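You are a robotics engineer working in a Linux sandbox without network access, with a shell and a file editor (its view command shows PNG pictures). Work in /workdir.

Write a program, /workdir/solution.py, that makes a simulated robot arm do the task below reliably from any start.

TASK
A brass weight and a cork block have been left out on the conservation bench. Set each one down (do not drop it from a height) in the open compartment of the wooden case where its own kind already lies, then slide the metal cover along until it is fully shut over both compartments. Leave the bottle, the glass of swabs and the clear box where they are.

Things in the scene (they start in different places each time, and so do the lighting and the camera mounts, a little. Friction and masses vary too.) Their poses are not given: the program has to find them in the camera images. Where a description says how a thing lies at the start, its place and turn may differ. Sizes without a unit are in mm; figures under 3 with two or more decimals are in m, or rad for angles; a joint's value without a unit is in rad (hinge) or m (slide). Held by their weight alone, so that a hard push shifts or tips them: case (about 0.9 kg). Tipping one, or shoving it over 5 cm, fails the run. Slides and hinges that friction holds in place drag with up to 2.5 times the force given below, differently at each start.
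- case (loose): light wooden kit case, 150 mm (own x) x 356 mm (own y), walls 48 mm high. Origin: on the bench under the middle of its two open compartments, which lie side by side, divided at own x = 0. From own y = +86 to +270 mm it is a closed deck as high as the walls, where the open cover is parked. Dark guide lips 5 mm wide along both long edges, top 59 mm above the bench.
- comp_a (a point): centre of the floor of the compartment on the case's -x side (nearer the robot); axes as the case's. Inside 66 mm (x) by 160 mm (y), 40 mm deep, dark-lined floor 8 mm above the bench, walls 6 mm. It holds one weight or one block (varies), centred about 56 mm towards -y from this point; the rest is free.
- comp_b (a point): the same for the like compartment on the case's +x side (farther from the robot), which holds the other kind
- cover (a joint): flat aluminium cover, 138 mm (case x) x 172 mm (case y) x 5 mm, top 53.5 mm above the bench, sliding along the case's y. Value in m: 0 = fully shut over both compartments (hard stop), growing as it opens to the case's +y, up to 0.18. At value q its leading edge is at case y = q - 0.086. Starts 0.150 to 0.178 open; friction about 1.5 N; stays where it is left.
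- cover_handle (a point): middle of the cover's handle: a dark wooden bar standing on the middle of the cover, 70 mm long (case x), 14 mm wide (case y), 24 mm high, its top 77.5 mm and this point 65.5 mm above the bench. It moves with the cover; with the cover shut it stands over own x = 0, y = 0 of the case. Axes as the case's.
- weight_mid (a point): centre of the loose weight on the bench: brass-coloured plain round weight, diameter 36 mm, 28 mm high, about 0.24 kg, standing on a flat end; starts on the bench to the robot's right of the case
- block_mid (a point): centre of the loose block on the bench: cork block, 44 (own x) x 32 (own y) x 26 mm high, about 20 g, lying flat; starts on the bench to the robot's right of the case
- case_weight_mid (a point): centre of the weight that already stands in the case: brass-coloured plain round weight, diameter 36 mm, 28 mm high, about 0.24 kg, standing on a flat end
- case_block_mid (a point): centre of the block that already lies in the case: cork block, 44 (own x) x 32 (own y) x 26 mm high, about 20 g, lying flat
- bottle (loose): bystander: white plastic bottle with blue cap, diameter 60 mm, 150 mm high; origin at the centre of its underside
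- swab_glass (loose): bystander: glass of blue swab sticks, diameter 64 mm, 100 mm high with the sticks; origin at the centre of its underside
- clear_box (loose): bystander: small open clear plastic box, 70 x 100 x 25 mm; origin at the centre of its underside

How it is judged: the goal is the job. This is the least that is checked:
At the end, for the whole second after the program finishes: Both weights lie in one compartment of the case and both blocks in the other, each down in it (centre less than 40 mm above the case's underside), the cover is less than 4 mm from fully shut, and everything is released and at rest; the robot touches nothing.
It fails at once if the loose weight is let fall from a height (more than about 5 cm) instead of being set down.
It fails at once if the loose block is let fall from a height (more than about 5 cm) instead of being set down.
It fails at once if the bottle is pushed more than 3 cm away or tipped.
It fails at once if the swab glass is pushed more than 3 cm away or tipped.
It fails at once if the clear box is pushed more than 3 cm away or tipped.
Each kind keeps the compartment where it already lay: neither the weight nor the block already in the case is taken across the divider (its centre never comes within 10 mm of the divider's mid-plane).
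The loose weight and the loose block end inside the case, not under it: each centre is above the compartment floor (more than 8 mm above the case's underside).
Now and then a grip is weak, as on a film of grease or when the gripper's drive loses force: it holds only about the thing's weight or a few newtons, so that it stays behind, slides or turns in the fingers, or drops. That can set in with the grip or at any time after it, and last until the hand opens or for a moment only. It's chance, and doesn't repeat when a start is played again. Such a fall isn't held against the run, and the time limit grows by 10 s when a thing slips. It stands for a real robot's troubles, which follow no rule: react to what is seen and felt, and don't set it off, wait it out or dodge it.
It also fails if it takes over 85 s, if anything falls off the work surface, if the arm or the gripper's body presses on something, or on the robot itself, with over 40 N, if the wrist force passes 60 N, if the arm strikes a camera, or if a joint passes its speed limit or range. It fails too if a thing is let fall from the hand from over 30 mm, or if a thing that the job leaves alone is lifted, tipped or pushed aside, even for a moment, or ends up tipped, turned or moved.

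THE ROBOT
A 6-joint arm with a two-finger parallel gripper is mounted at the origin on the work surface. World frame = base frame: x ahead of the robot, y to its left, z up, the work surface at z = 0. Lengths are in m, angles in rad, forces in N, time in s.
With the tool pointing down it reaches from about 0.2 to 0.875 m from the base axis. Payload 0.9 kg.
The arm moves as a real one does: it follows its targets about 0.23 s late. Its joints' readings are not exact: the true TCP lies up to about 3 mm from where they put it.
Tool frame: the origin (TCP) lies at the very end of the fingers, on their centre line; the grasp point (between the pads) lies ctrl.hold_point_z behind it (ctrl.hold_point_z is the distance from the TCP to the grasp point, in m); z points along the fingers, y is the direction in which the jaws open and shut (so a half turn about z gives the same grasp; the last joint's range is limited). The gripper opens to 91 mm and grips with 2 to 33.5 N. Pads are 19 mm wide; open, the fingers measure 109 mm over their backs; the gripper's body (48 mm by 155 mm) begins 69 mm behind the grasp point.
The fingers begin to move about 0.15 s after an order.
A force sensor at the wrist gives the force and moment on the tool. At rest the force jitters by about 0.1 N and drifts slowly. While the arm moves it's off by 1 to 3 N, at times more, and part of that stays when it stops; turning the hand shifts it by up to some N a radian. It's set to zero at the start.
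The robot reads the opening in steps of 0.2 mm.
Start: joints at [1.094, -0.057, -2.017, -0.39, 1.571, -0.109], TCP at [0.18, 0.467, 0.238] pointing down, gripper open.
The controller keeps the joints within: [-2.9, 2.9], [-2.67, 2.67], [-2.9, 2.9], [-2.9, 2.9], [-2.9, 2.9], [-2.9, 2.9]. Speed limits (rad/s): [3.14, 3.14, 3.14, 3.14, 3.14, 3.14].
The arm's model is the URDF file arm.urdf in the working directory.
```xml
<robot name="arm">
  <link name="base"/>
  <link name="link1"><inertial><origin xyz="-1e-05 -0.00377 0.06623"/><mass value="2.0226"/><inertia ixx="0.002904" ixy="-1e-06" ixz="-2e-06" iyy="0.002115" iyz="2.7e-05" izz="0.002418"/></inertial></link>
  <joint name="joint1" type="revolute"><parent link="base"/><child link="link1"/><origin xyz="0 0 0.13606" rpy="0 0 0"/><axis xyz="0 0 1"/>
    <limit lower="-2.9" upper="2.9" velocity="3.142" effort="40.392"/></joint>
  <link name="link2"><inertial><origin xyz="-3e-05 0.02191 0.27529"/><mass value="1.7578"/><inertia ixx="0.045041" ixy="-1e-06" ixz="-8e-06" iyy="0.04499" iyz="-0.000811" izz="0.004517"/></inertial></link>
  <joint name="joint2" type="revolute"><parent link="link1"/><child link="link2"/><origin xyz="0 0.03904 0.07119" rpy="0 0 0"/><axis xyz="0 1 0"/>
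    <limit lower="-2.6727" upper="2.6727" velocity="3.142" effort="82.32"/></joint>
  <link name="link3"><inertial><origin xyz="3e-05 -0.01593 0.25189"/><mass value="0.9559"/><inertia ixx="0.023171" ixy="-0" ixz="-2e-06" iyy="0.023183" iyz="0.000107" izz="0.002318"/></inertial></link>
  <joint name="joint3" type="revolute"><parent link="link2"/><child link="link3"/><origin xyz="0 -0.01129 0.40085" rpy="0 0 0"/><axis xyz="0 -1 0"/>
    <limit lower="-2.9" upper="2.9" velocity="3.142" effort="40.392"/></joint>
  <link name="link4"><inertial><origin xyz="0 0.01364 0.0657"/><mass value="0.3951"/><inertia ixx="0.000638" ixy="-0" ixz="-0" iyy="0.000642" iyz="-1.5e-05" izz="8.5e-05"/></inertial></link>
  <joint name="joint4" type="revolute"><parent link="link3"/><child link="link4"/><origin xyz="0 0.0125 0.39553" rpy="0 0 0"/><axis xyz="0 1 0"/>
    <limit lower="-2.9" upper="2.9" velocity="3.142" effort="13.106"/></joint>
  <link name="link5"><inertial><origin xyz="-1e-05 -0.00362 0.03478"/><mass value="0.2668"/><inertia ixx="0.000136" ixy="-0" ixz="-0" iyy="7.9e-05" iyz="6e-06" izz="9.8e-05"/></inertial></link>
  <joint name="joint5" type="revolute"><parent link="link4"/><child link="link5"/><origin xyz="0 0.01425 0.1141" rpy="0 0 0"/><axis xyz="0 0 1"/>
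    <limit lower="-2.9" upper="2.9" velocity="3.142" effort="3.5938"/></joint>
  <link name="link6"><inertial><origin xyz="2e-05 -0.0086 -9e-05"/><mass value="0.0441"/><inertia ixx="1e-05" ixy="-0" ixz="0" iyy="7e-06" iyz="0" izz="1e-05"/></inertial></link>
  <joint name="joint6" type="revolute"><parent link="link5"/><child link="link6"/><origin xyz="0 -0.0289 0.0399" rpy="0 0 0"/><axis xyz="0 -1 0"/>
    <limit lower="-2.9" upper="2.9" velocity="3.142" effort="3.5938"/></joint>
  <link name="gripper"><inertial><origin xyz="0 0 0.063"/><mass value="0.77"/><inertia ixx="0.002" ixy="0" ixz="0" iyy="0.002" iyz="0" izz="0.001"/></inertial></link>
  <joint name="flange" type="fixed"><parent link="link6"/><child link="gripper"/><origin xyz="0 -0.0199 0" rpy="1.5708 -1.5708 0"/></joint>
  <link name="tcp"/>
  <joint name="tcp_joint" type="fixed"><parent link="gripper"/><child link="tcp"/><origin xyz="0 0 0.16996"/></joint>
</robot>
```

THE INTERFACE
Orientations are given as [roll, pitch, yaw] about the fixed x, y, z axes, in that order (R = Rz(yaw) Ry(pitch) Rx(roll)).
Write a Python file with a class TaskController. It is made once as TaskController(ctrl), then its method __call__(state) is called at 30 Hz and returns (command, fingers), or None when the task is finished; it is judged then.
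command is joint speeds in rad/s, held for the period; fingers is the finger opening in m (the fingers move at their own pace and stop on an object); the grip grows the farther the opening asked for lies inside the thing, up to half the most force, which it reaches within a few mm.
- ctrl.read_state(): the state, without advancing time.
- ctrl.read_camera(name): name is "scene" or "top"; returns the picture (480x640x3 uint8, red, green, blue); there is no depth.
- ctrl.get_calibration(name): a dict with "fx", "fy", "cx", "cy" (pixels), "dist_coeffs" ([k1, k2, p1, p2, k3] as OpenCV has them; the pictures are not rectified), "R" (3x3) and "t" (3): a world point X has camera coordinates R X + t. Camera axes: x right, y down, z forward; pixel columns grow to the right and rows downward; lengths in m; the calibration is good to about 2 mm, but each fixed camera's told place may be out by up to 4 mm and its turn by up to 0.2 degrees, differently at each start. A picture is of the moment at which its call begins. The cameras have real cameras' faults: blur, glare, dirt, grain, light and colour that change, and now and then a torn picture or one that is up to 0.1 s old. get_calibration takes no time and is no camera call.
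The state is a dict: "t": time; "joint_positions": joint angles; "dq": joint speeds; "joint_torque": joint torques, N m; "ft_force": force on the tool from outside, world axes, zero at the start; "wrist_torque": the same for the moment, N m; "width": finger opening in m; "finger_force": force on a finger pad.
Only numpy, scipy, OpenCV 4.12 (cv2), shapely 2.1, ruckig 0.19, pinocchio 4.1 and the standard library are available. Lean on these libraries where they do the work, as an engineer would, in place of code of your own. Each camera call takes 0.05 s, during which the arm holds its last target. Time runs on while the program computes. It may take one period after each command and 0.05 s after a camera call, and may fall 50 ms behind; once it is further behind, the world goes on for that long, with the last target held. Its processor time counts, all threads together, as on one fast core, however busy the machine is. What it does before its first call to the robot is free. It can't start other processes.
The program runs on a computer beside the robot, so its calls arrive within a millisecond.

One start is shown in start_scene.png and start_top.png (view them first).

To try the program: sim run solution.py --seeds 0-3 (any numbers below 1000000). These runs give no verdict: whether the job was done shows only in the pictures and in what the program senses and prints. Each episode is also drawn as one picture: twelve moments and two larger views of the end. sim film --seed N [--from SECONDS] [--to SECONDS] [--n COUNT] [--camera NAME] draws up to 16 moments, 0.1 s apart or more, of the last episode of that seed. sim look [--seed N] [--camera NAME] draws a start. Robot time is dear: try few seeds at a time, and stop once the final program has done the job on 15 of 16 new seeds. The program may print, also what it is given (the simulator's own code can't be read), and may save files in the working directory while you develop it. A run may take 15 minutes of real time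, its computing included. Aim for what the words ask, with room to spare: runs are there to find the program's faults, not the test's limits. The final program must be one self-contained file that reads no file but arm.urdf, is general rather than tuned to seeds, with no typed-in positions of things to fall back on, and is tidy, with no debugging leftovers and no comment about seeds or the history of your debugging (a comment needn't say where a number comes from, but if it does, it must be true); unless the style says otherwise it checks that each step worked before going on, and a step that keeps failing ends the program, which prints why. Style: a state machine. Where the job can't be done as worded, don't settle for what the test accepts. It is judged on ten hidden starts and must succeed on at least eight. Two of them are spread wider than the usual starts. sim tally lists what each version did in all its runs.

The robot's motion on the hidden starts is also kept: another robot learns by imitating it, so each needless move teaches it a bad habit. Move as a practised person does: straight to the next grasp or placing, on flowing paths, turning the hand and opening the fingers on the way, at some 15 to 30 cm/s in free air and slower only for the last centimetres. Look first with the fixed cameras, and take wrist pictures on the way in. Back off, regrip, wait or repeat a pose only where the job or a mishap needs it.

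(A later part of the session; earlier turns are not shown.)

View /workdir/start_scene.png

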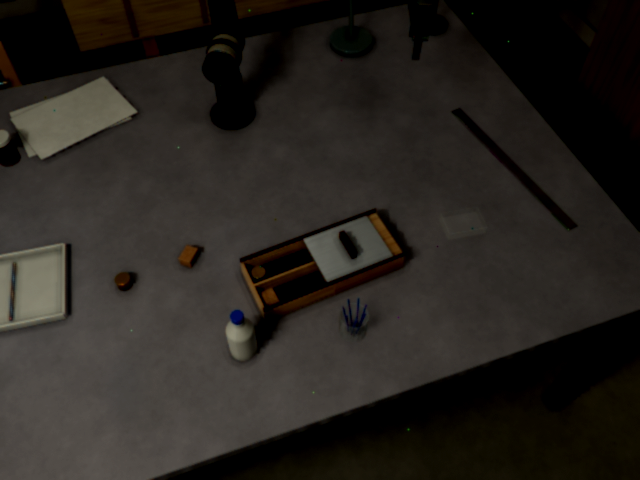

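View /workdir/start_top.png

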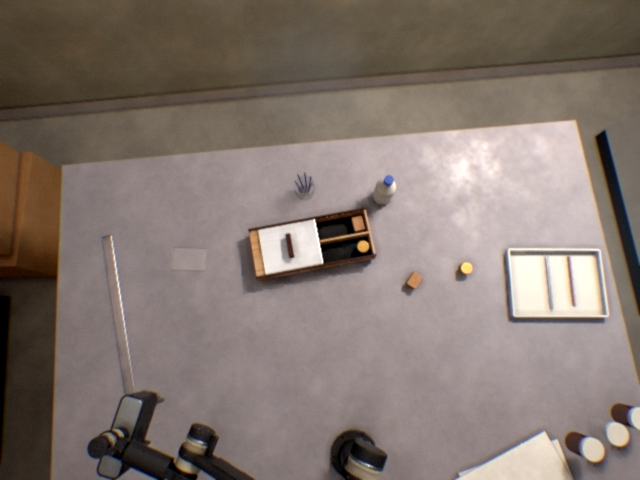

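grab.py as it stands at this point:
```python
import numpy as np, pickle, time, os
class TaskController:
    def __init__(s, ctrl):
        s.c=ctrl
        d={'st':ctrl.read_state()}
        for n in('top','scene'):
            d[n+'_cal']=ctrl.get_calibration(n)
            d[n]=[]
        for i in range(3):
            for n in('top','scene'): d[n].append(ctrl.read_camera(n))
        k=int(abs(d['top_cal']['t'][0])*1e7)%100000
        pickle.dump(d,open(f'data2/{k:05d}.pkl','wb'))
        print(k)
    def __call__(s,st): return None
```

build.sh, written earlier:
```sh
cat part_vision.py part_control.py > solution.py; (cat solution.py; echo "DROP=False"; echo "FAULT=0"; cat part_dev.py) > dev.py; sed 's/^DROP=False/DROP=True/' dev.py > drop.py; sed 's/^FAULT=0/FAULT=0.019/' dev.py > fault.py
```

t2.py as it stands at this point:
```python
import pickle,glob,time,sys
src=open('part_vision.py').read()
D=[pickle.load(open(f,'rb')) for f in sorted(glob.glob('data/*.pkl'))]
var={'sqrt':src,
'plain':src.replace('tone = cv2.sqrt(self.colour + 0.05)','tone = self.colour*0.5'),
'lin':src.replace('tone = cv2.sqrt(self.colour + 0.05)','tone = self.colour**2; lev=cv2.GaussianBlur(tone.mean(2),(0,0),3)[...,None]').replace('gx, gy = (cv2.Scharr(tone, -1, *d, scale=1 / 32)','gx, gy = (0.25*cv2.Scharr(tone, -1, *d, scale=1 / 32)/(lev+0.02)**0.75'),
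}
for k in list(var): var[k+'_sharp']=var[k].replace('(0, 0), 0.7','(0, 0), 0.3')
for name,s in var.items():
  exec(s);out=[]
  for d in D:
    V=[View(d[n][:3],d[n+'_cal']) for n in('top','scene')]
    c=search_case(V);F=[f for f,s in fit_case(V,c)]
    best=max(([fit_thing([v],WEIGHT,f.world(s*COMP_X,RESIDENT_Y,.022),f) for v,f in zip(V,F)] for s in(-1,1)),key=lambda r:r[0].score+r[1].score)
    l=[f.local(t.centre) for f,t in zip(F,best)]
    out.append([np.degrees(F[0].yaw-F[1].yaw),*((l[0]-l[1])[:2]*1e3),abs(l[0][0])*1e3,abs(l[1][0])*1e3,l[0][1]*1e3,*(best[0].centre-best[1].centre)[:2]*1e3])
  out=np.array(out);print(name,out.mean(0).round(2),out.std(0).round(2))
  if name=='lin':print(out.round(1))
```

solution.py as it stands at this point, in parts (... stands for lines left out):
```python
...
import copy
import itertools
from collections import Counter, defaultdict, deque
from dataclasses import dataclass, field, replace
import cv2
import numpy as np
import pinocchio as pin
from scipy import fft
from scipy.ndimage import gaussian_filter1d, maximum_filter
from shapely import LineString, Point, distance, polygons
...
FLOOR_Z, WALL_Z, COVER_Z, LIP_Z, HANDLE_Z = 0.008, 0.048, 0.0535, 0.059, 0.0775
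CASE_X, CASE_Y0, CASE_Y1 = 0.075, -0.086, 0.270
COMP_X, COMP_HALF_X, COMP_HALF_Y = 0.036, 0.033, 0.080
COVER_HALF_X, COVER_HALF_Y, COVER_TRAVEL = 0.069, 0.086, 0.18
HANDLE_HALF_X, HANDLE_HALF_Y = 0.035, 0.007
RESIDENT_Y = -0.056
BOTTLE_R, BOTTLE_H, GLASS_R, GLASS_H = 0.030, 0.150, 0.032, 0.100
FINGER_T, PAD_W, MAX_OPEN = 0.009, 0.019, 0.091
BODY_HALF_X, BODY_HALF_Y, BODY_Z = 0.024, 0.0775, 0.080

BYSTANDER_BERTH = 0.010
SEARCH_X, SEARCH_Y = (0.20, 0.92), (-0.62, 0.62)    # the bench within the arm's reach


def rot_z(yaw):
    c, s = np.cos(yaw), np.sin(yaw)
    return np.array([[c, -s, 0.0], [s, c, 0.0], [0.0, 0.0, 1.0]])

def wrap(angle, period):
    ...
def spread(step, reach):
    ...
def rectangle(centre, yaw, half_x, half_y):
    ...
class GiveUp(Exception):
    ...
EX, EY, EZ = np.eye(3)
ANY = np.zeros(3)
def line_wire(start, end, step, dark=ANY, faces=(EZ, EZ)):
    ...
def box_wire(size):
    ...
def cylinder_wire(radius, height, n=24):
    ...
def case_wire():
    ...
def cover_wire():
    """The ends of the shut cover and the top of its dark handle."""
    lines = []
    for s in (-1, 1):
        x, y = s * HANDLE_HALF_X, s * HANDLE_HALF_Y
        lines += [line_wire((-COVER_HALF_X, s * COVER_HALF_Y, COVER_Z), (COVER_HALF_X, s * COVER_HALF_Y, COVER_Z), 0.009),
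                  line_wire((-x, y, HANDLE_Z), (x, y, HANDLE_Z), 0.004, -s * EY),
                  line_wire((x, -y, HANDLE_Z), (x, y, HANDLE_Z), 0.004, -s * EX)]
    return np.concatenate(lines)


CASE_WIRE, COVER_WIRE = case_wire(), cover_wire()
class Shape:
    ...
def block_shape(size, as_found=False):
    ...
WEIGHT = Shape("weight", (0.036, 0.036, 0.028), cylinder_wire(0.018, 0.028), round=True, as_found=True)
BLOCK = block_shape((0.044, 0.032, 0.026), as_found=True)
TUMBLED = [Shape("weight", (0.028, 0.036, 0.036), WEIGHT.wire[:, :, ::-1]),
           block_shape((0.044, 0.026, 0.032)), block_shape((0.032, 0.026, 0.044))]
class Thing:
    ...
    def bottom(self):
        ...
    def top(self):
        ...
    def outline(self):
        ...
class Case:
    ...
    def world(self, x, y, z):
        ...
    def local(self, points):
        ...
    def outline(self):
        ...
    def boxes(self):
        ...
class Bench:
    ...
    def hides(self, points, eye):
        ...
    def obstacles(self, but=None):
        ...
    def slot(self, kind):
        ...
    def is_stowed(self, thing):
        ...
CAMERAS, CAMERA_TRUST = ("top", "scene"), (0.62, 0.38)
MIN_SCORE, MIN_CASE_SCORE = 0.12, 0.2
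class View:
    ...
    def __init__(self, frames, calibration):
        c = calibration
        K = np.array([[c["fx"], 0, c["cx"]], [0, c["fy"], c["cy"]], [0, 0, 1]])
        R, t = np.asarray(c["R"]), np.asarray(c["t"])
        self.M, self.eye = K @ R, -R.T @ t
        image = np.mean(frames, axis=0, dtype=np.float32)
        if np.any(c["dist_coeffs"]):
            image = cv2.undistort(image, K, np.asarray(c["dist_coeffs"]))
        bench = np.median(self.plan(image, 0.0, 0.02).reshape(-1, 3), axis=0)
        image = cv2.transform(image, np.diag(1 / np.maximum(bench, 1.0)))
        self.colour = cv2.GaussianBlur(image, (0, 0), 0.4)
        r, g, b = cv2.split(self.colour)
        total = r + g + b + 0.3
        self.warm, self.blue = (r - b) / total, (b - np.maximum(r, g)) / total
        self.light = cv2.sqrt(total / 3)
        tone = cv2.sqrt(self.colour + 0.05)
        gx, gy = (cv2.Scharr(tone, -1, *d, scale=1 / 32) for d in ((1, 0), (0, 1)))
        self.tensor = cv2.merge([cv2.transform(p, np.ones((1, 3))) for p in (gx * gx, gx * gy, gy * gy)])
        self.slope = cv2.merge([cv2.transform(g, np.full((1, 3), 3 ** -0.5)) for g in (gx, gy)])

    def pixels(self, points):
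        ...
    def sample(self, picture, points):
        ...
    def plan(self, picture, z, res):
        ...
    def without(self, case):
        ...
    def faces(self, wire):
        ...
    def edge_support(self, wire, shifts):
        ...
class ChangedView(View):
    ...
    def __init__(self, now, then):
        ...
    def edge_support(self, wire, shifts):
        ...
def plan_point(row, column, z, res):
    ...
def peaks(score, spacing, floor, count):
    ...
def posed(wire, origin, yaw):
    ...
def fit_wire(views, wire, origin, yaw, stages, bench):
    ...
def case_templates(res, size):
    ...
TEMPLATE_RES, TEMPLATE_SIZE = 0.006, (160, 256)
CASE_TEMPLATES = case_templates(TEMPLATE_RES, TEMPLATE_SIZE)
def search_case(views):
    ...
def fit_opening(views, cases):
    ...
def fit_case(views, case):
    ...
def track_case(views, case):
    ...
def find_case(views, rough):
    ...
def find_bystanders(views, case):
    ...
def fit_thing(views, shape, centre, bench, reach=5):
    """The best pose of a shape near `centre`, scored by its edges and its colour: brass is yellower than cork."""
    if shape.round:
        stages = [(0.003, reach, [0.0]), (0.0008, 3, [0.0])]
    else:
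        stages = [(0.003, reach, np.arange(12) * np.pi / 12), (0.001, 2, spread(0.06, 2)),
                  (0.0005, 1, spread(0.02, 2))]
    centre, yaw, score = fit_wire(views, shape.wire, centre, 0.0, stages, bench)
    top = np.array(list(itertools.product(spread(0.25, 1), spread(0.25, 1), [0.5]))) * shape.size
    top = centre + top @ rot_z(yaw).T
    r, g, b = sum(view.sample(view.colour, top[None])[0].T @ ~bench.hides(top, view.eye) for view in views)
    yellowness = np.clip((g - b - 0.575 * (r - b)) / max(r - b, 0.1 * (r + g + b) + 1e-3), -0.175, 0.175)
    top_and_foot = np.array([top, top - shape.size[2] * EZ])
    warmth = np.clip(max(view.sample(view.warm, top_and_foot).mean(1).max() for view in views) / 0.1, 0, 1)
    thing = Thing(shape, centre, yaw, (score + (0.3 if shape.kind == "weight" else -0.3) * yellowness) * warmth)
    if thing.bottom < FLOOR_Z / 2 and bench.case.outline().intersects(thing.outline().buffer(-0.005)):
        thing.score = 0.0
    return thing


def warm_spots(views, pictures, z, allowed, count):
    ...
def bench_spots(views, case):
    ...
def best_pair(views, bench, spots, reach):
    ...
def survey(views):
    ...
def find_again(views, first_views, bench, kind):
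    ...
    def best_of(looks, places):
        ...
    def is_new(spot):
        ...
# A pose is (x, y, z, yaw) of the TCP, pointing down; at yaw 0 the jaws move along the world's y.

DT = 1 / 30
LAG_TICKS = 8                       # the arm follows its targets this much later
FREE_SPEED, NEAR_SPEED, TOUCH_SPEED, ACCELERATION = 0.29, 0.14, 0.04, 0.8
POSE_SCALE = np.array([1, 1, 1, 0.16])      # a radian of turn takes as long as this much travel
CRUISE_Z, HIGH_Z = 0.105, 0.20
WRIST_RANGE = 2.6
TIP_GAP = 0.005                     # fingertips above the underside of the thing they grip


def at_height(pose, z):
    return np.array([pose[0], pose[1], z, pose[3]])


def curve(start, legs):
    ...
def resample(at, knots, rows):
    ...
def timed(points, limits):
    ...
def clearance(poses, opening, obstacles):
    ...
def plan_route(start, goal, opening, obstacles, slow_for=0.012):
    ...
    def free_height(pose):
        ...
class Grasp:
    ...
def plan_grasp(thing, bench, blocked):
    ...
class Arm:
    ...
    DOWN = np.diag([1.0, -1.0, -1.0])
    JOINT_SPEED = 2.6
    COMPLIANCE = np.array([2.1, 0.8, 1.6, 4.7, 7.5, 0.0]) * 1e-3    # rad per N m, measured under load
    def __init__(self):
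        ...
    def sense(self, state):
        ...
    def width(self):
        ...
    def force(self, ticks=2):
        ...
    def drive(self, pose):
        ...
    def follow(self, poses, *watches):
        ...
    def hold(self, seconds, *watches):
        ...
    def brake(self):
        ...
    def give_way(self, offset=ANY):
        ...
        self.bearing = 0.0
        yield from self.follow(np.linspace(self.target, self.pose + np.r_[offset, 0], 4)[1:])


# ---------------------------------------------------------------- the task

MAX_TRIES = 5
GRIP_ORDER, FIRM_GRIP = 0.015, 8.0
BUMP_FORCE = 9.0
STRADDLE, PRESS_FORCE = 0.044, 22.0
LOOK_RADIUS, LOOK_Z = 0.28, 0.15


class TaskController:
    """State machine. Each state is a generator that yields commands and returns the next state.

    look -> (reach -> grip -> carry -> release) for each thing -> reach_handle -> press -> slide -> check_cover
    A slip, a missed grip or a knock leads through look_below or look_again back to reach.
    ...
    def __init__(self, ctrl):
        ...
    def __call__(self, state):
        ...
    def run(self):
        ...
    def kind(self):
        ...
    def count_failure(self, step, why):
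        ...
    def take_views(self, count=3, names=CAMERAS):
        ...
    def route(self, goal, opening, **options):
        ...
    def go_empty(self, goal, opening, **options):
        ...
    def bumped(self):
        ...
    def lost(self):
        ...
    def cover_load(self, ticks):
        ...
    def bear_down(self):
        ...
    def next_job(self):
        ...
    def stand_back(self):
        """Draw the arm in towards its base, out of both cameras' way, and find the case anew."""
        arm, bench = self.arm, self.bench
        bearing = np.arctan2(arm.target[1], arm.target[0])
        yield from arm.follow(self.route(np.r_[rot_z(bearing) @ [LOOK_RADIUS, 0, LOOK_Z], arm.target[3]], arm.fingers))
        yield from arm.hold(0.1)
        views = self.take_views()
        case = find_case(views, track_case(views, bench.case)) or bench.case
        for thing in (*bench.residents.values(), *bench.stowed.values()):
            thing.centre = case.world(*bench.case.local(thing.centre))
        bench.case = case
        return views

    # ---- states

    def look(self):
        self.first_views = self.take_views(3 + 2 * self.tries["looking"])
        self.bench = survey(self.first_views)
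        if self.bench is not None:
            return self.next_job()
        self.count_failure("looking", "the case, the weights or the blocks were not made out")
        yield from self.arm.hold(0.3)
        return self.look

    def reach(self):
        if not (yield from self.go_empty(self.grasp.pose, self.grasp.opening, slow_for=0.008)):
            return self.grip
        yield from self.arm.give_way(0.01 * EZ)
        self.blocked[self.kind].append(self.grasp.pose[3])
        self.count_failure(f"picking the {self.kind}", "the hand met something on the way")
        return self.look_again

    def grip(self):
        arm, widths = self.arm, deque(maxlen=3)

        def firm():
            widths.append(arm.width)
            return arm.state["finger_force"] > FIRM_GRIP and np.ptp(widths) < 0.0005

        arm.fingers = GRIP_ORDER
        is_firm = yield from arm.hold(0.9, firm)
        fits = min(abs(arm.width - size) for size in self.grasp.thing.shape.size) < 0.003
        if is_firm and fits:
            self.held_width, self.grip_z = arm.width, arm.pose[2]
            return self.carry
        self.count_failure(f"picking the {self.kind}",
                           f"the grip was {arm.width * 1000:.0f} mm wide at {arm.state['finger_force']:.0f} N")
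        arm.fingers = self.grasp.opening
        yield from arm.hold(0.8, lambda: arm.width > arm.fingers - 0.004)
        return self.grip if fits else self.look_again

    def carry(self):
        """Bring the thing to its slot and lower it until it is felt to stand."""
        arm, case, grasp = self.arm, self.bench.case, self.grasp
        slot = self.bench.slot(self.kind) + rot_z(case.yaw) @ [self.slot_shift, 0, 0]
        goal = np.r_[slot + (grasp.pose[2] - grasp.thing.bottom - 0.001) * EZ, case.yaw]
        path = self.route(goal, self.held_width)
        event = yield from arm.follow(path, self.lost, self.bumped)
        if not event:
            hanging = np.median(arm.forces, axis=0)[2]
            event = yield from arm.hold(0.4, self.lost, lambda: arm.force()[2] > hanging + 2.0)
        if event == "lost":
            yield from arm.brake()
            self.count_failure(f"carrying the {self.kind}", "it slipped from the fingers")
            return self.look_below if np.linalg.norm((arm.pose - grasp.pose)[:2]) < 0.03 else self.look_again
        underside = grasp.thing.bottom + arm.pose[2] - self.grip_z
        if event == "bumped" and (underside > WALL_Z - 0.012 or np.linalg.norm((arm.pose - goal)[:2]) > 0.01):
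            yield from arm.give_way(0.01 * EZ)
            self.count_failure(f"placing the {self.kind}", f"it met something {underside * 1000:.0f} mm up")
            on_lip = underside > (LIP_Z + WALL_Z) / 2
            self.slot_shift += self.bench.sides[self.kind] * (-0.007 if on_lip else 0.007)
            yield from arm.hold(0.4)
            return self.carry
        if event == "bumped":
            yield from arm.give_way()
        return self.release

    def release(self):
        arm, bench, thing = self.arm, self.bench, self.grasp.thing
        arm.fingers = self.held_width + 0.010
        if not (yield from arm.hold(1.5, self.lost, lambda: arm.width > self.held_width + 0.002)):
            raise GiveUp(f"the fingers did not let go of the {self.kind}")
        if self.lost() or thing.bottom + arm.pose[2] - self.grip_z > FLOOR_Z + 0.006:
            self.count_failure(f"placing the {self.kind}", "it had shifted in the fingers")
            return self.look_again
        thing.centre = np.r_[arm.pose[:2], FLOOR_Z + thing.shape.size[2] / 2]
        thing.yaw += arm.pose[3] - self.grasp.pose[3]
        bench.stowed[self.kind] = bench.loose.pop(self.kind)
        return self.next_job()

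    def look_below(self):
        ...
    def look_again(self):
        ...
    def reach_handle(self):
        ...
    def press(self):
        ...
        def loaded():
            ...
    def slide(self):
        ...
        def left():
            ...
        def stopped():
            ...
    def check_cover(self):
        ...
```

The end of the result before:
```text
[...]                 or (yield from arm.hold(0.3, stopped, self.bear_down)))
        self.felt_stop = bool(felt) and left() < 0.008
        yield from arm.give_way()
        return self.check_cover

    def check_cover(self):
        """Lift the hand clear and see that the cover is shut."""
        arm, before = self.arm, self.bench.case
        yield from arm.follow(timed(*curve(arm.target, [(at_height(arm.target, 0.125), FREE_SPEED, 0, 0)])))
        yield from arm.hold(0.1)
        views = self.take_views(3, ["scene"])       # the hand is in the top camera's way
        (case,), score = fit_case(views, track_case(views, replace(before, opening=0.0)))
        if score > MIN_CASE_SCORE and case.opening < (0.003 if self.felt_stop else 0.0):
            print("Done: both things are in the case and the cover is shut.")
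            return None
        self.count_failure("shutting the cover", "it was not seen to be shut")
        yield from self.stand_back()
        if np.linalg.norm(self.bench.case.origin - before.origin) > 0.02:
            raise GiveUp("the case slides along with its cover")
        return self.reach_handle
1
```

```bash
cd /workdir; python3 - <<'E'
s=open('part_control.py').read()
s=s.replace('''        if event == "bumped" and (underside > WALL_Z - 0.012 or np.linalg.norm((arm.pose - goal)[:2]) > 0.01):''','''        over_slot = np.linalg.norm((arm.pose - goal)[:2]) < 0.01
        if event == "bumped" and (underside > WALL_Z - 0.012 or not over_slot):''')
s=s.replace('''            on_lip = underside > (LIP_Z + WALL_Z) / 2
            self.slot_shift += self.bench.sides[self.kind] * (-0.007 if on_lip else 0.007)
''','''            if over_slot:       # the height tells the outer lip from the divider
                on_lip = underside > (LIP_Z + WALL_Z) / 2
                self.slot_shift += self.bench.sides[self.kind] * (-0.007 if on_lip else 0.007)
''')
s=s.replace('''        bearing = np.arctan2(arm.target[1], arm.target[0])
        yield from arm.follow(self.route(np.r_[rot_z(bearing) @''','''        azimuth = np.arctan2(arm.target[1], arm.target[0])
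        yield from arm.follow(self.route(np.r_[rot_z(azimuth) @''')
s=s.replace('WRIST_RANGE = 2.6\n','WRIST_RANGE = 2.6                   # greatest turn of the hand against the arm\'s direction\n')
s=s.replace('''GRIP_ORDER, FIRM_GRIP = 0.015, 8.0
BUMP_FORCE = 9.0
STRADDLE, PRESS_FORCE = 0.044, 22.0
LOOK_RADIUS, LOOK_Z = 0.28, 0.15
''','''GRIP_ORDER, FIRM_GRIP = 0.015, 8.0      # opening asked for when gripping; pad force that counts as a hold
BUMP_FORCE = 9.0
STRADDLE, PRESS_FORCE = 0.044, 22.0     # opening astride the handle; downward force while sliding
LOOK_RADIUS, LOOK_Z = 0.28, 0.15        # where the hand waits while the cameras look again
''')
s=s.replace('''        """Bring the thing to its slot and lower it until it is felt to stand."""''','''        """Bring the thing to its slot and lower it on to the floor."""''')
s=s.replace('''    def reach(self):
''','''    def reach(self):
        """Bring the open fingers down round the thing."""
''').replace('''    def grip(self):
''','''    def grip(self):
        """Close the fingers and check that they hold the thing firmly."""
''').replace('''    def release(self):
''','''    def release(self):
        """Let go; the thing counts as put in if it was still held and stood at the floor's height."""
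''').replace('''    def look(self):
''','''    def look(self):
        """Find everything before moving."""
''')
open('part_control.py','w').write(s)
s=open('part_vision.py').read()
s=s.replace('''        x, y = s * HANDLE_HALF_X, s * HANDLE_HALF_Y
        lines += [line_wire((-COVER_HALF_X, s * COVER_HALF_Y, COVER_Z), (COVER_HALF_X, s * COVER_HALF_Y, COVER_Z), 0.009),''','''        x, y, end = s * HANDLE_HALF_X, s * HANDLE_HALF_Y, s * COVER_HALF_Y
        lines += [line_wire((-COVER_HALF_X, end, COVER_Z), (COVER_HALF_X, end, COVER_Z), 0.009),''')
s=s.replace('BYSTANDER_BERTH = 0.010\n','BYSTANDER_BERTH = 0.010                             # extra room left round the bottle and the glass\n')
open('part_vision.py','w').write(s)
E
sh build.sh; sim run solution.py --seeds 200-207
```

```text
seed 200: ran (20.76 s, 0.41 s of it while the program computed)
  peaks (forces smoothed over 0.04 s; joint_speed as a share of its limit): {'wrist_N': 25.08, 'joint_speed': 0.46}
  printed:
    Done: both things are in the case and the cover is shut.
seed 201: ran (19.95 s, 0.37 s of it while the program computed)
  peaks (forces smoothed over 0.04 s; joint_speed as a share of its limit): {'wrist_N': 24.73, 'joint_speed': 0.51}
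  printed:
    Done: both things are in the case and the cover is shut.
seed 202: ran (21.89 s, 0.31 s of it while the program computed)
  peaks (forces smoothed over 0.04 s; joint_speed as a share of its limit): {'wrist_N': 21.75, 'joint_speed': 0.25}
  printed:
    Done: both things are in the case and the cover is shut.
seed 203: ran (20.49 s, 0.61 s of it while the program computed)
  peaks (forces smoothed over 0.04 s; joint_speed as a share of its limit): {'wrist_N': 22.52, 'joint_speed': 0.28}
  printed:
    Done: both things are in the case and the cover is shut.
seed 204: ran (24.81 s, 0.49 s of it while the program computed)
  peaks (forces smoothed over 0.04 s; joint_speed as a share of its limit): {'wrist_N': 22.19, 'joint_speed': 0.4}
  printed:
    13.0 s, carrying the block: it slipped from the fingers.
    Done: both things are in the case and the cover is shut.
seed 205: ran (20.4 s, 0.42 s of it while the program computed)
  peaks (forces smoothed over 0.04 s; joint_speed as a share of its limit): {'wrist_N': 22.63, 'joint_speed': 0.22}
  printed:
    Done: both things are in the case and the cover is shut.
seed 206: ran (9.32 s, 0.32 s of it while the program computed)
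  peaks (forces smoothed over 0.04 s; joint_speed as a share of its limit): {'wrist_N': 3.16, 'joint_speed': 0.26}
  printed:
    Stopped: the fingers have no room round the block.
seed 207: ran (22.0 s, 0.58 s of it while the program computed)
  peaks (forces smoothed over 0.04 s; joint_speed as a share of its limit): {'wrist_N': 22.83, 'joint_speed': 0.23}
  printed:
    Done: both things are in the case and the cover is shut.
seed 200 drawn, picture: /workdir/pics/film_76_200.png
seed 201 drawn, picture: /workdir/pics/film_76_201.png
seed 202 drawn, picture: /workdir/pics/film_76_202.png
seed 203 drawn, picture: /workdir/pics/film_76_203.png
seed 204 drawn, picture: /workdir/pics/film_76_204.png
seed 205 drawn, picture: /workdir/pics/film_76_205.png
seed 206 drawn, picture: /workdir/pics/film_76_206.png
seed 207 drawn, picture: /workdir/pics/film_76_207.png
8 run
```

View /workdir/pics/film_76_206.png

```bash
cd /workdir; sim run grab.py --seeds 206 | tail -2; f=$(ls -t data2/*.pkl | head -1); cp $f s206.pkl; python3 t3.py $f
```

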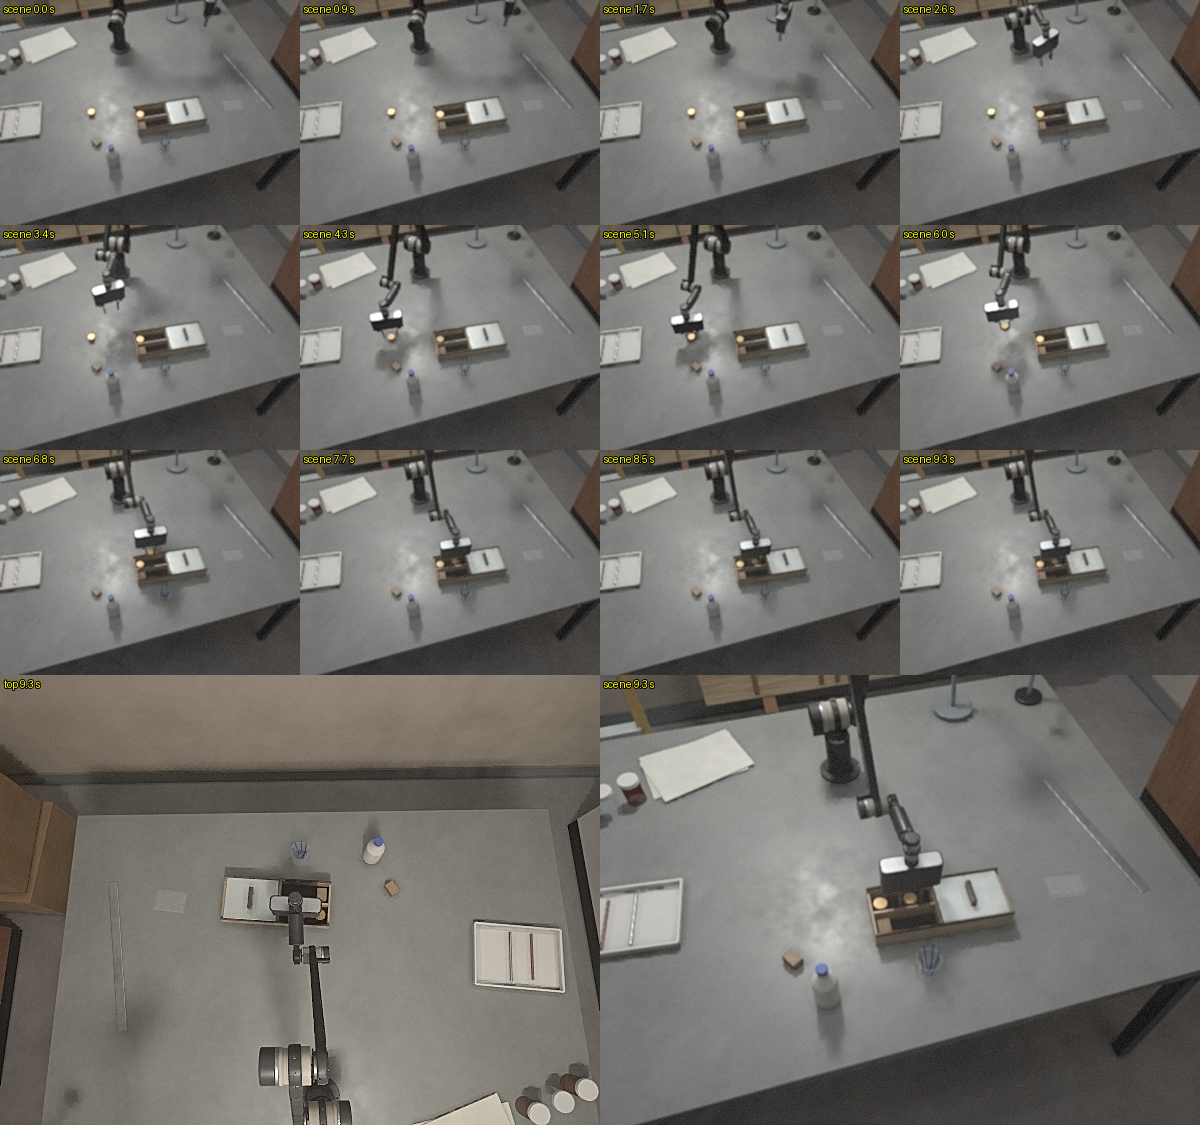

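```text
    93493
1 run
data2/93493.pkl 1.15 [[775.0, -200.0], [775.0, 50.0]] -1.0
    res weight [565. -15.] 0 s=0.74 alt=0.43 | block [636. -22.] -2 s=0.58 alt=0.46 |
    loose weight [ 474. -257.] 0 s=0.55 alt=0.33 | block [ 792. -207.] -88 s=0.38 alt=0.16 |
      dv [ 2. -2.] [ -0. -11.]
```

```bash
cd /workdir; cat > t8.py <<'E'
import pickle
exec(open('solution.py').read())
d=pickle.load(open('s206.pkl','rb'));V=[View(d[n][:3],d[n+'_cal']) for n in CAMERAS];B=survey(V)
O=[v.without(B.case) for v in V]
for s in bench_spots(O,B.case): print(s,[round(fit_thing(O,sh,s+.013*EZ,B).score,2) for sh in(WEIGHT,BLOCK)])
r=[]
for v in V:
    r.append(np.vstack([np.clip(v.plan(v.colour,.02,.002)*128,0,255),np.repeat(np.clip(v.plan(v.warm,.02,.002)*400+100,0,255)[...,None],3,2)]))
cv2.imwrite('o0.png',np.hstack(r)[...,::-1].astype('u1'))
E
python3 t8.py
```

View /workdir/o0.png

```text
[ 0.48  -0.256  0.   ] [np.float64(0.55), np.float64(0.32)]
[ 0.656 -0.26   0.   ] [np.float64(0.25), np.float64(0.37)]
[ 0.788 -0.208  0.   ] [np.float64(0.16), np.float64(0.38)]
[ 0.848 -0.2    0.   ] [np.float64(0.16), np.float64(0.35)]
```

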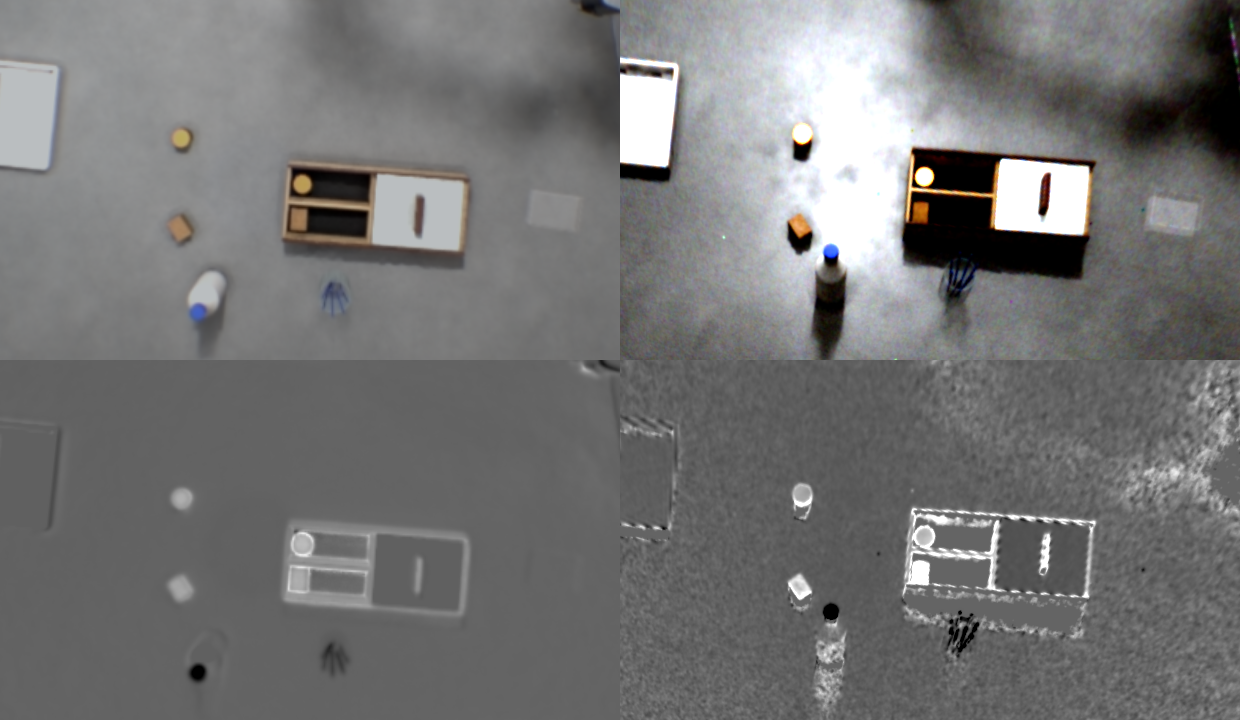

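```bash
cd /workdir; cat > t9.py <<'E'
import pickle,glob,sys
exec(open(sys.argv[1]).read())
S=[(f,pickle.load(open(f,'rb'))) for f in sorted(glob.glob('data*/*.pkl'))]
for f in sorted(glob.glob('log/[0-9]*.pkl')):
    L=pickle.load(open(f,'rb'));d={n+'_cal':L[n+'_cal'] for n in CAMERAS}
    for n in CAMERAS:d[n]=[im for i,m,im in L['pics'] if i==0 and m==n]
    S.append((f,d))
out=[];pos={}
for f,d in S:
    V=[View(d[n][:3],d[n+'_cal']) for n in CAMERAS];B=survey(V)
    if B is None: print(f,'FAIL');continue
    O=[v.without(B.case) for v in V]
    sp=[s for s in bench_spots(O,B.case) if all(np.linalg.norm((s-t.centre)[:2])>.03 for t in B.loose.values())]
    fa=max([fit_thing(O,sh,s+.013*EZ,B).score for s in sp for sh in(WEIGHT,BLOCK)]+[0])
    lo=min(t.score for t in B.loose.values())
    sw=lambda G,W:sum(t.score for t in G.values())-fit_thing(W,BLOCK,G['weight'].centre,B).score-fit_thing(W,WEIGHT,G['block'].centre,B).score
    out.append((round(lo-fa,2),round(lo,2),round(fa,2),round(sw(B.loose,O),2),round(sw(B.residents,V),2),f));pos[f]=np.r_[B.loose['weight'].centre,B.loose['block'].centre,B.sides['weight'],B.case.origin,B.bystanders[0][0]]
for o in sorted(out)[:7]:print(*o)
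print(len(out),'min true',min(o[1] for o in out),'max false',max(o[2] for o in out),'swap margins',min(o[3] for o in out),min(o[4] for o in out))
pickle.dump(pos,open(sys.argv[1]+'.pos','wb'))
E
cp solution.py old.py; python3 - <<'E'
s=open('part_vision.py').read()
s=s.replace('''        self.warm, self.blue = (r - b) / total, (b - np.maximum(r, g)) / total
''','''        damped = total + np.float32(30 / max(bench.mean(), 1.0))     # near black, colour is mostly grain
        self.warm, self.blue = (r - b) / damped, (b - np.maximum(r, g)) / damped
''')
s=s.replace('''    warmth = np.clip(max(view.sample(view.warm, top_and_foot).mean(1).max() for view in views) / 0.1, 0, 1)
''','''    warmths = np.clip([view.sample(view.warm, top_and_foot).mean(1).max() / 0.08 for view in views], 0, 1)
    warmth = 0.7 * warmths.max() + 0.3 * warmths.min()
''')
s=s.replace('''    if thing.bottom < FLOOR_Z / 2 and bench.case.outline().intersects(thing.outline().buffer(-0.005)):
''','''    taken = [bench.case.outline()] + [Point(foot[:2]).buffer(radius - 0.005) for foot, radius, _ in bench.bystanders]
    if thing.bottom < FLOOR_Z / 2 and thing.outline().buffer(-0.005).intersects(taken).any():
''')
open('part_vision.py','w').write(s)
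E
sh build.sh; export OMP_NUM_THREADS=1; python3 t9.py old.py > a.txt & python3 t9.py solution.py > b.txt; wait; cat a.txt; echo; cat b.txt; python3 -c "
import pickle,numpy as np
a,b=[pickle.load(open(f+'.py.pos','rb')) for f in('old','solution')]
for k in a:
    if abs(a[k]-b[k]).max()>.0051:print(k,(a[k]-b[k]).round(3))"; python3 t4.py 30181 04570 13882 31607 07067 45657 29551 39856
```

```text
0.0 0.38 0.37 0.45 0.43 data2/93493.pkl
0.07 0.36 0.29 0.37 0.42 data2/40247.pkl
0.08 0.27 0.19 0.29 0.45 data2/77021.pkl
0.09 0.33 0.24 0.31 0.4 data2/37945.pkl
0.11 0.37 0.26 0.26 0.53 data2/62147.pkl
0.13 0.33 0.2 0.35 0.34 data/004.pkl
0.13 0.33 0.2 0.35 0.34 log/25540.pkl
61 min true 0.25 max false 0.37 swap margins 0.2 0.24

0.13 0.33 0.19 0.21 0.53 data2/62147.pkl
0.14 0.31 0.17 0.33 0.45 data2/77021.pkl
0.16 0.33 0.17 0.31 0.4 data2/37945.pkl
0.16 0.36 0.2 0.37 0.42 data2/40247.pkl
0.19 0.37 0.18 0.35 0.43 data2/93493.pkl
0.24 0.36 0.12 0.31 0.37 data2/77480.pkl
0.25 0.25 0 0.18 0.37 log/73957.pkl
61 min true 0.25 max false 0.2 swap margins 0.18 0.24
data2/93493.pkl [-0.001  0.     0.     0.136  0.054  0.     0.     0.     0.     0.
  0.     0.     0.   ]
30181 weight 0.19 ((0.036, 0.036, 0.028), array([-28.,  12.,  22.]), np.float64(0.008), np.float64(0.58), np.True_, (0.056, np.float64(0.7)))
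30181 block 0.14 ((0.044, 0.032, 0.026), array([  17., -116.,   13.]), np.float64(0.0), np.float64(0.33), np.False_, (0.052, np.float64(6.1)))
04570 weight 0.2 ((0.036, 0.036, 0.028), array([34.,  8., 22.]), np.float64(0.008), np.float64(0.56), np.True_, (0.056, np.float64(1.3)))
04570 block 0.14 ((0.044, 0.032, 0.026), array([-108., -136.,   13.]), np.float64(0.0), np.float64(0.36), np.False_, (0.072, np.float64(0.1)))
13882 weight 0.04 ((0.028, 0.036, 0.036), array([ -40., -123.,   18.]), np.float64(0.0), np.float64(0.19), np.False_, (0.064, np.float64(0.6)))
13882 block 0.84 ((0.044, 0.032, 0.026), array([45., 15., 21.]), np.float64(0.008), np.float64(0.43), np.True_, (0.064, np.float64(1.7)))
31607 weight 0.19 ((0.028, 0.036, 0.036), array([ 41., -19.,  26.]), np.float64(0.008), np.float64(0.4), np.True_, None)
31607 block 0.1 ((0.044, 0.032, 0.026), array([  26., -159.,   13.]), np.float64(0.0), np.float64(0.35), np.False_, (0.072, np.float64(0.3)))
07067 weight 0.21 ((0.036, 0.036, 0.028), array([-30., -11.,  22.]), np.float64(0.008), np.float64(0.54), np.True_, None)
07067 block 0.65 ((0.044, 0.032, 0.026), array([36., 15., 21.]), np.float64(0.008), np.float64(0.54), np.True_, (0.064, np.float64(1.3)))
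45657 weight 0.32 ((0.036, 0.036, 0.028), array([-38.,  18.,  22.]), np.float64(0.008), np.float64(0.42), np.True_, (0.064, np.float64(0.0)))
45657 block 0.62 ((0.044, 0.032, 0.026), array([22., 56., 21.]), np.float64(0.008), np.float64(0.33), np.True_, None)
29551 weight 0.07 ((0.036, 0.036, 0.028), array([ -18., -147.,   14.]), np.float64(0.0), np.float64(0.54), np.False_, (0.064, np.float64(0.0)))
29551 block 1.04 ((0.044, 0.032, 0.026), array([44., 24., 21.]), np.float64(0.008), np.float64(0.5), np.True_, (0.072, np.float64(0.7)))
39856 weight 0.04 ((0.036, 0.036, 0.028), array([ -29., -144.,   14.]), np.float64(0.0), np.float64(0.46), np.False_, (0.064, np.float64(0.0)))
39856 block 0.63 ((0.044, 0.032, 0.026), array([50., 27., 21.]), np.float64(0.008), np.float64(0.44), np.True_, (0.056, np.float64(4.3)))
```

```bash
cd /workdir; sim run solution.py --seeds 300-307 | grep -v -e drawn -e printed;  sim run solution.py --seeds 308-315 | grep -v -e drawn -e printed; sim tally | tail -4
```

```text
seed 300: ran (20.79 s, 0.34 s of it while the program computed)
  peaks (forces smoothed over 0.04 s; joint_speed as a share of its limit): {'wrist_N': 22.96, 'joint_speed': 0.31}
    Done: both things are in the case and the cover is shut.
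seed 301: ran (19.71 s, 0.19 s of it while the program computed)
  peaks (forces smoothed over 0.04 s; joint_speed as a share of its limit): {'wrist_N': 24.28, 'joint_speed': 0.33}
    Done: both things are in the case and the cover is shut.
seed 302: ran (20.88 s, 0.43 s of it while the program computed)
  peaks (forces smoothed over 0.04 s; joint_speed as a share of its limit): {'wrist_N': 22.78, 'joint_speed': 0.46}
    Done: both things are in the case and the cover is shut.
seed 303: ran (21.32 s, 0.28 s of it while the program computed)
  peaks (forces smoothed over 0.04 s; joint_speed as a share of its limit): {'wrist_N': 22.51, 'joint_speed': 0.25}
    Done: both things are in the case and the cover is shut.
seed 304: ran (21.02 s, 0.33 s of it while the program computed)
  peaks (forces smoothed over 0.04 s; joint_speed as a share of its limit): {'wrist_N': 26.43, 'joint_speed': 0.27}
    Done: both things are in the case and the cover is shut.
seed 305: ran (19.4 s, 0.18 s of it while the program computed)
  peaks (forces smoothed over 0.04 s; joint_speed as a share of its limit): {'wrist_N': 23.2, 'joint_speed': 0.38}
    Done: both things are in the case and the cover is shut.
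seed 306: ran (20.89 s, 0.31 s of it while the program computed)
  peaks (forces smoothed over 0.04 s; joint_speed as a share of its limit): {'wrist_N': 25.99, 'joint_speed': 0.48}
    Done: both things are in the case and the cover is shut.
seed 307: ran (22.02 s, 0.28 s of it while the program computed)
  peaks (forces smoothed over 0.04 s; joint_speed as a share of its limit): {'wrist_N': 25.02, 'joint_speed': 0.34}
    Done: both things are in the case and the cover is shut.
8 run
seed 308: ran (20.71 s, 0.23 s of it while the program computed)
  peaks (forces smoothed over 0.04 s; joint_speed as a share of its limit): {'wrist_N': 24.03, 'joint_speed': 0.23}
    Done: both things are in the case and the cover is shut.
seed 309: ran (20.83 s, 0.35 s of it while the program computed)
  peaks (forces smoothed over 0.04 s; joint_speed as a share of its limit): {'wrist_N': 26.27, 'joint_speed': 0.22}
    Done: both things are in the case and the cover is shut.
seed 310: ran (20.49 s, 0.34 s of it while the program computed)
  peaks (forces smoothed over 0.04 s; joint_speed as a share of its limit): {'wrist_N': 25.01, 'joint_speed': 0.26}
    Done: both things are in the case and the cover is shut.
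seed 311: ran (19.68 s, 0.3 s of it while the program computed)
  peaks (forces smoothed over 0.04 s; joint_speed as a share of its limit): {'wrist_N': 23.53, 'joint_speed': 0.49}
    Done: both things are in the case and the cover is shut.
seed 312: ran (22.11 s, 0.19 s of it while the program computed)
  peaks (forces smoothed over 0.04 s; joint_speed as a share of its limit): {'wrist_N': 22.68, 'joint_speed': 0.37}
    Done: both things are in the case and the cover is shut.
seed 313: ran (20.94 s, 0.16 s of it while the program computed)
  peaks (forces smoothed over 0.04 s; joint_speed as a share of its limit): {'wrist_N': 22.17, 'joint_speed': 0.3}
    Done: both things are in the case and the cover is shut.
seed 314: ran (21.49 s, 0.21 s of it while the program computed)
  peaks (forces smoothed over 0.04 s; joint_speed as a share of its limit): {'wrist_N': 24.17, 'joint_speed': 0.31}
    Done: both things are in the case and the cover is shut.
seed 315: ran (20.77 s, 0.36 s of it while the program computed)
  peaks (forces smoothed over 0.04 s; joint_speed as a share of its limit): {'wrist_N': 22.39, 'joint_speed': 0.53}
    Done: both things are in the case and the cover is shut.
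8 run
version 9, drop.py: 4 runs, on seeds 6-7,14-15; peak wrist force 25 N, highest fall 61 mm, largest shift of a thing to be left alone 0 mm
version 10, drop.py: 4 runs, on seeds 14-17; peak wrist force 25 N, highest fall 70 mm, largest shift of a thing to be left alone 0 mm
version 11, solution.py: 8 runs, on seeds 200-207; peak wrist force 25 N, highest fall 0 mm, largest shift of a thing to be left alone 0 mm
version 12, solution.py as it stands: 16 runs, on seeds 300-315; peak wrist force 26 N, highest fall 0 mm, largest shift of a thing to be left alone 0 mm
```

```bash
cd /workdir; python3 - <<'E'
import cv2,glob,numpy as np
T=[]
for s in range(300,316):
    im=cv2.imread(glob.glob(f'pics/film_*_{s}.png')[0])
    c=lambda i:cv2.resize(im[(i//4)*225+80:(i//4)*225+170,(i%4)*300+90:(i%4)*300+220],(325,225),interpolation=cv2.INTER_CUBIC)
    t=np.hstack([c(8),cv2.resize(im[675+160:675+340,600+180:600+440],(325,225))]).copy();cv2.putText(t,str(s),(3,18),0,.6,(0,255,255),2);T.append(t)
T+= [T[0]*0]*2
cv2.imwrite('o0.png',np.vstack([np.hstack(T[i*3:i*3+3]) for i in range(6)]))
E
```

View /workdir/o0.png

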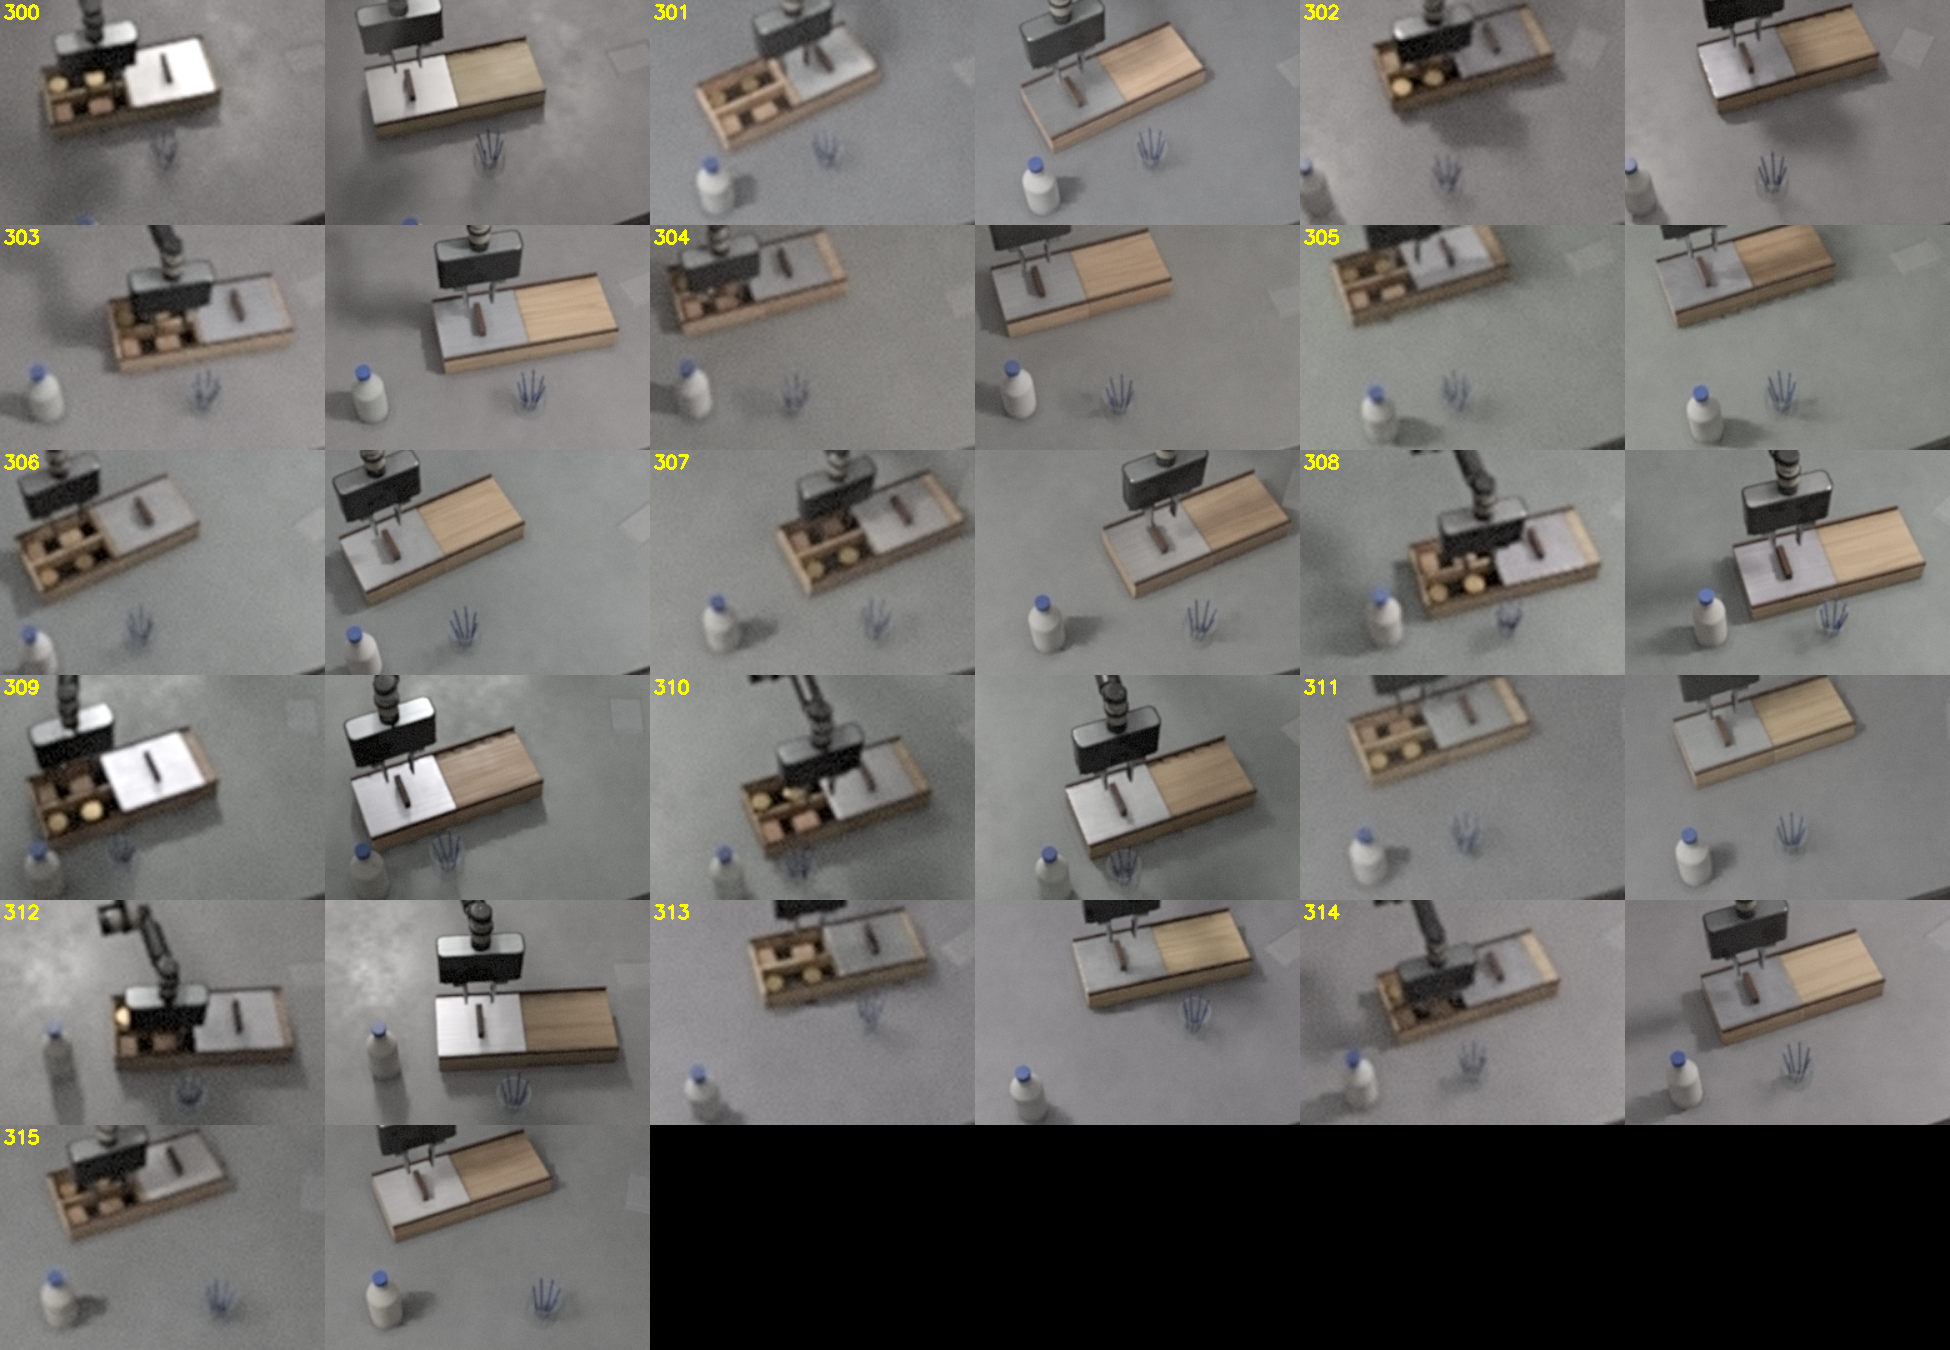

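```bash
cd /workdir; mkdir -p /tmp/dev && mv data data2 log part_*.py t[0-9].py m.py m2.py mt.py k.py pl.py grab.py dev.py drop.py fault.py old.py *.pos build.sh a.txt b.txt s206.pkl o[0-9].png top_all.png scene_all.png /tmp/dev/; ls; grep -n -i -E 'seed|debug|pickle|open\(' solution.py; sim tally | tail -1
```

```text
arm.urdf
pics
solution.py
start_scene.png
start_top.png
version 12, solution.py as it stands: 16 runs, on seeds 300-315; peak wrist force 26 N, highest fall 0 mm, largest shift of a thing to be left alone 0 mm
```

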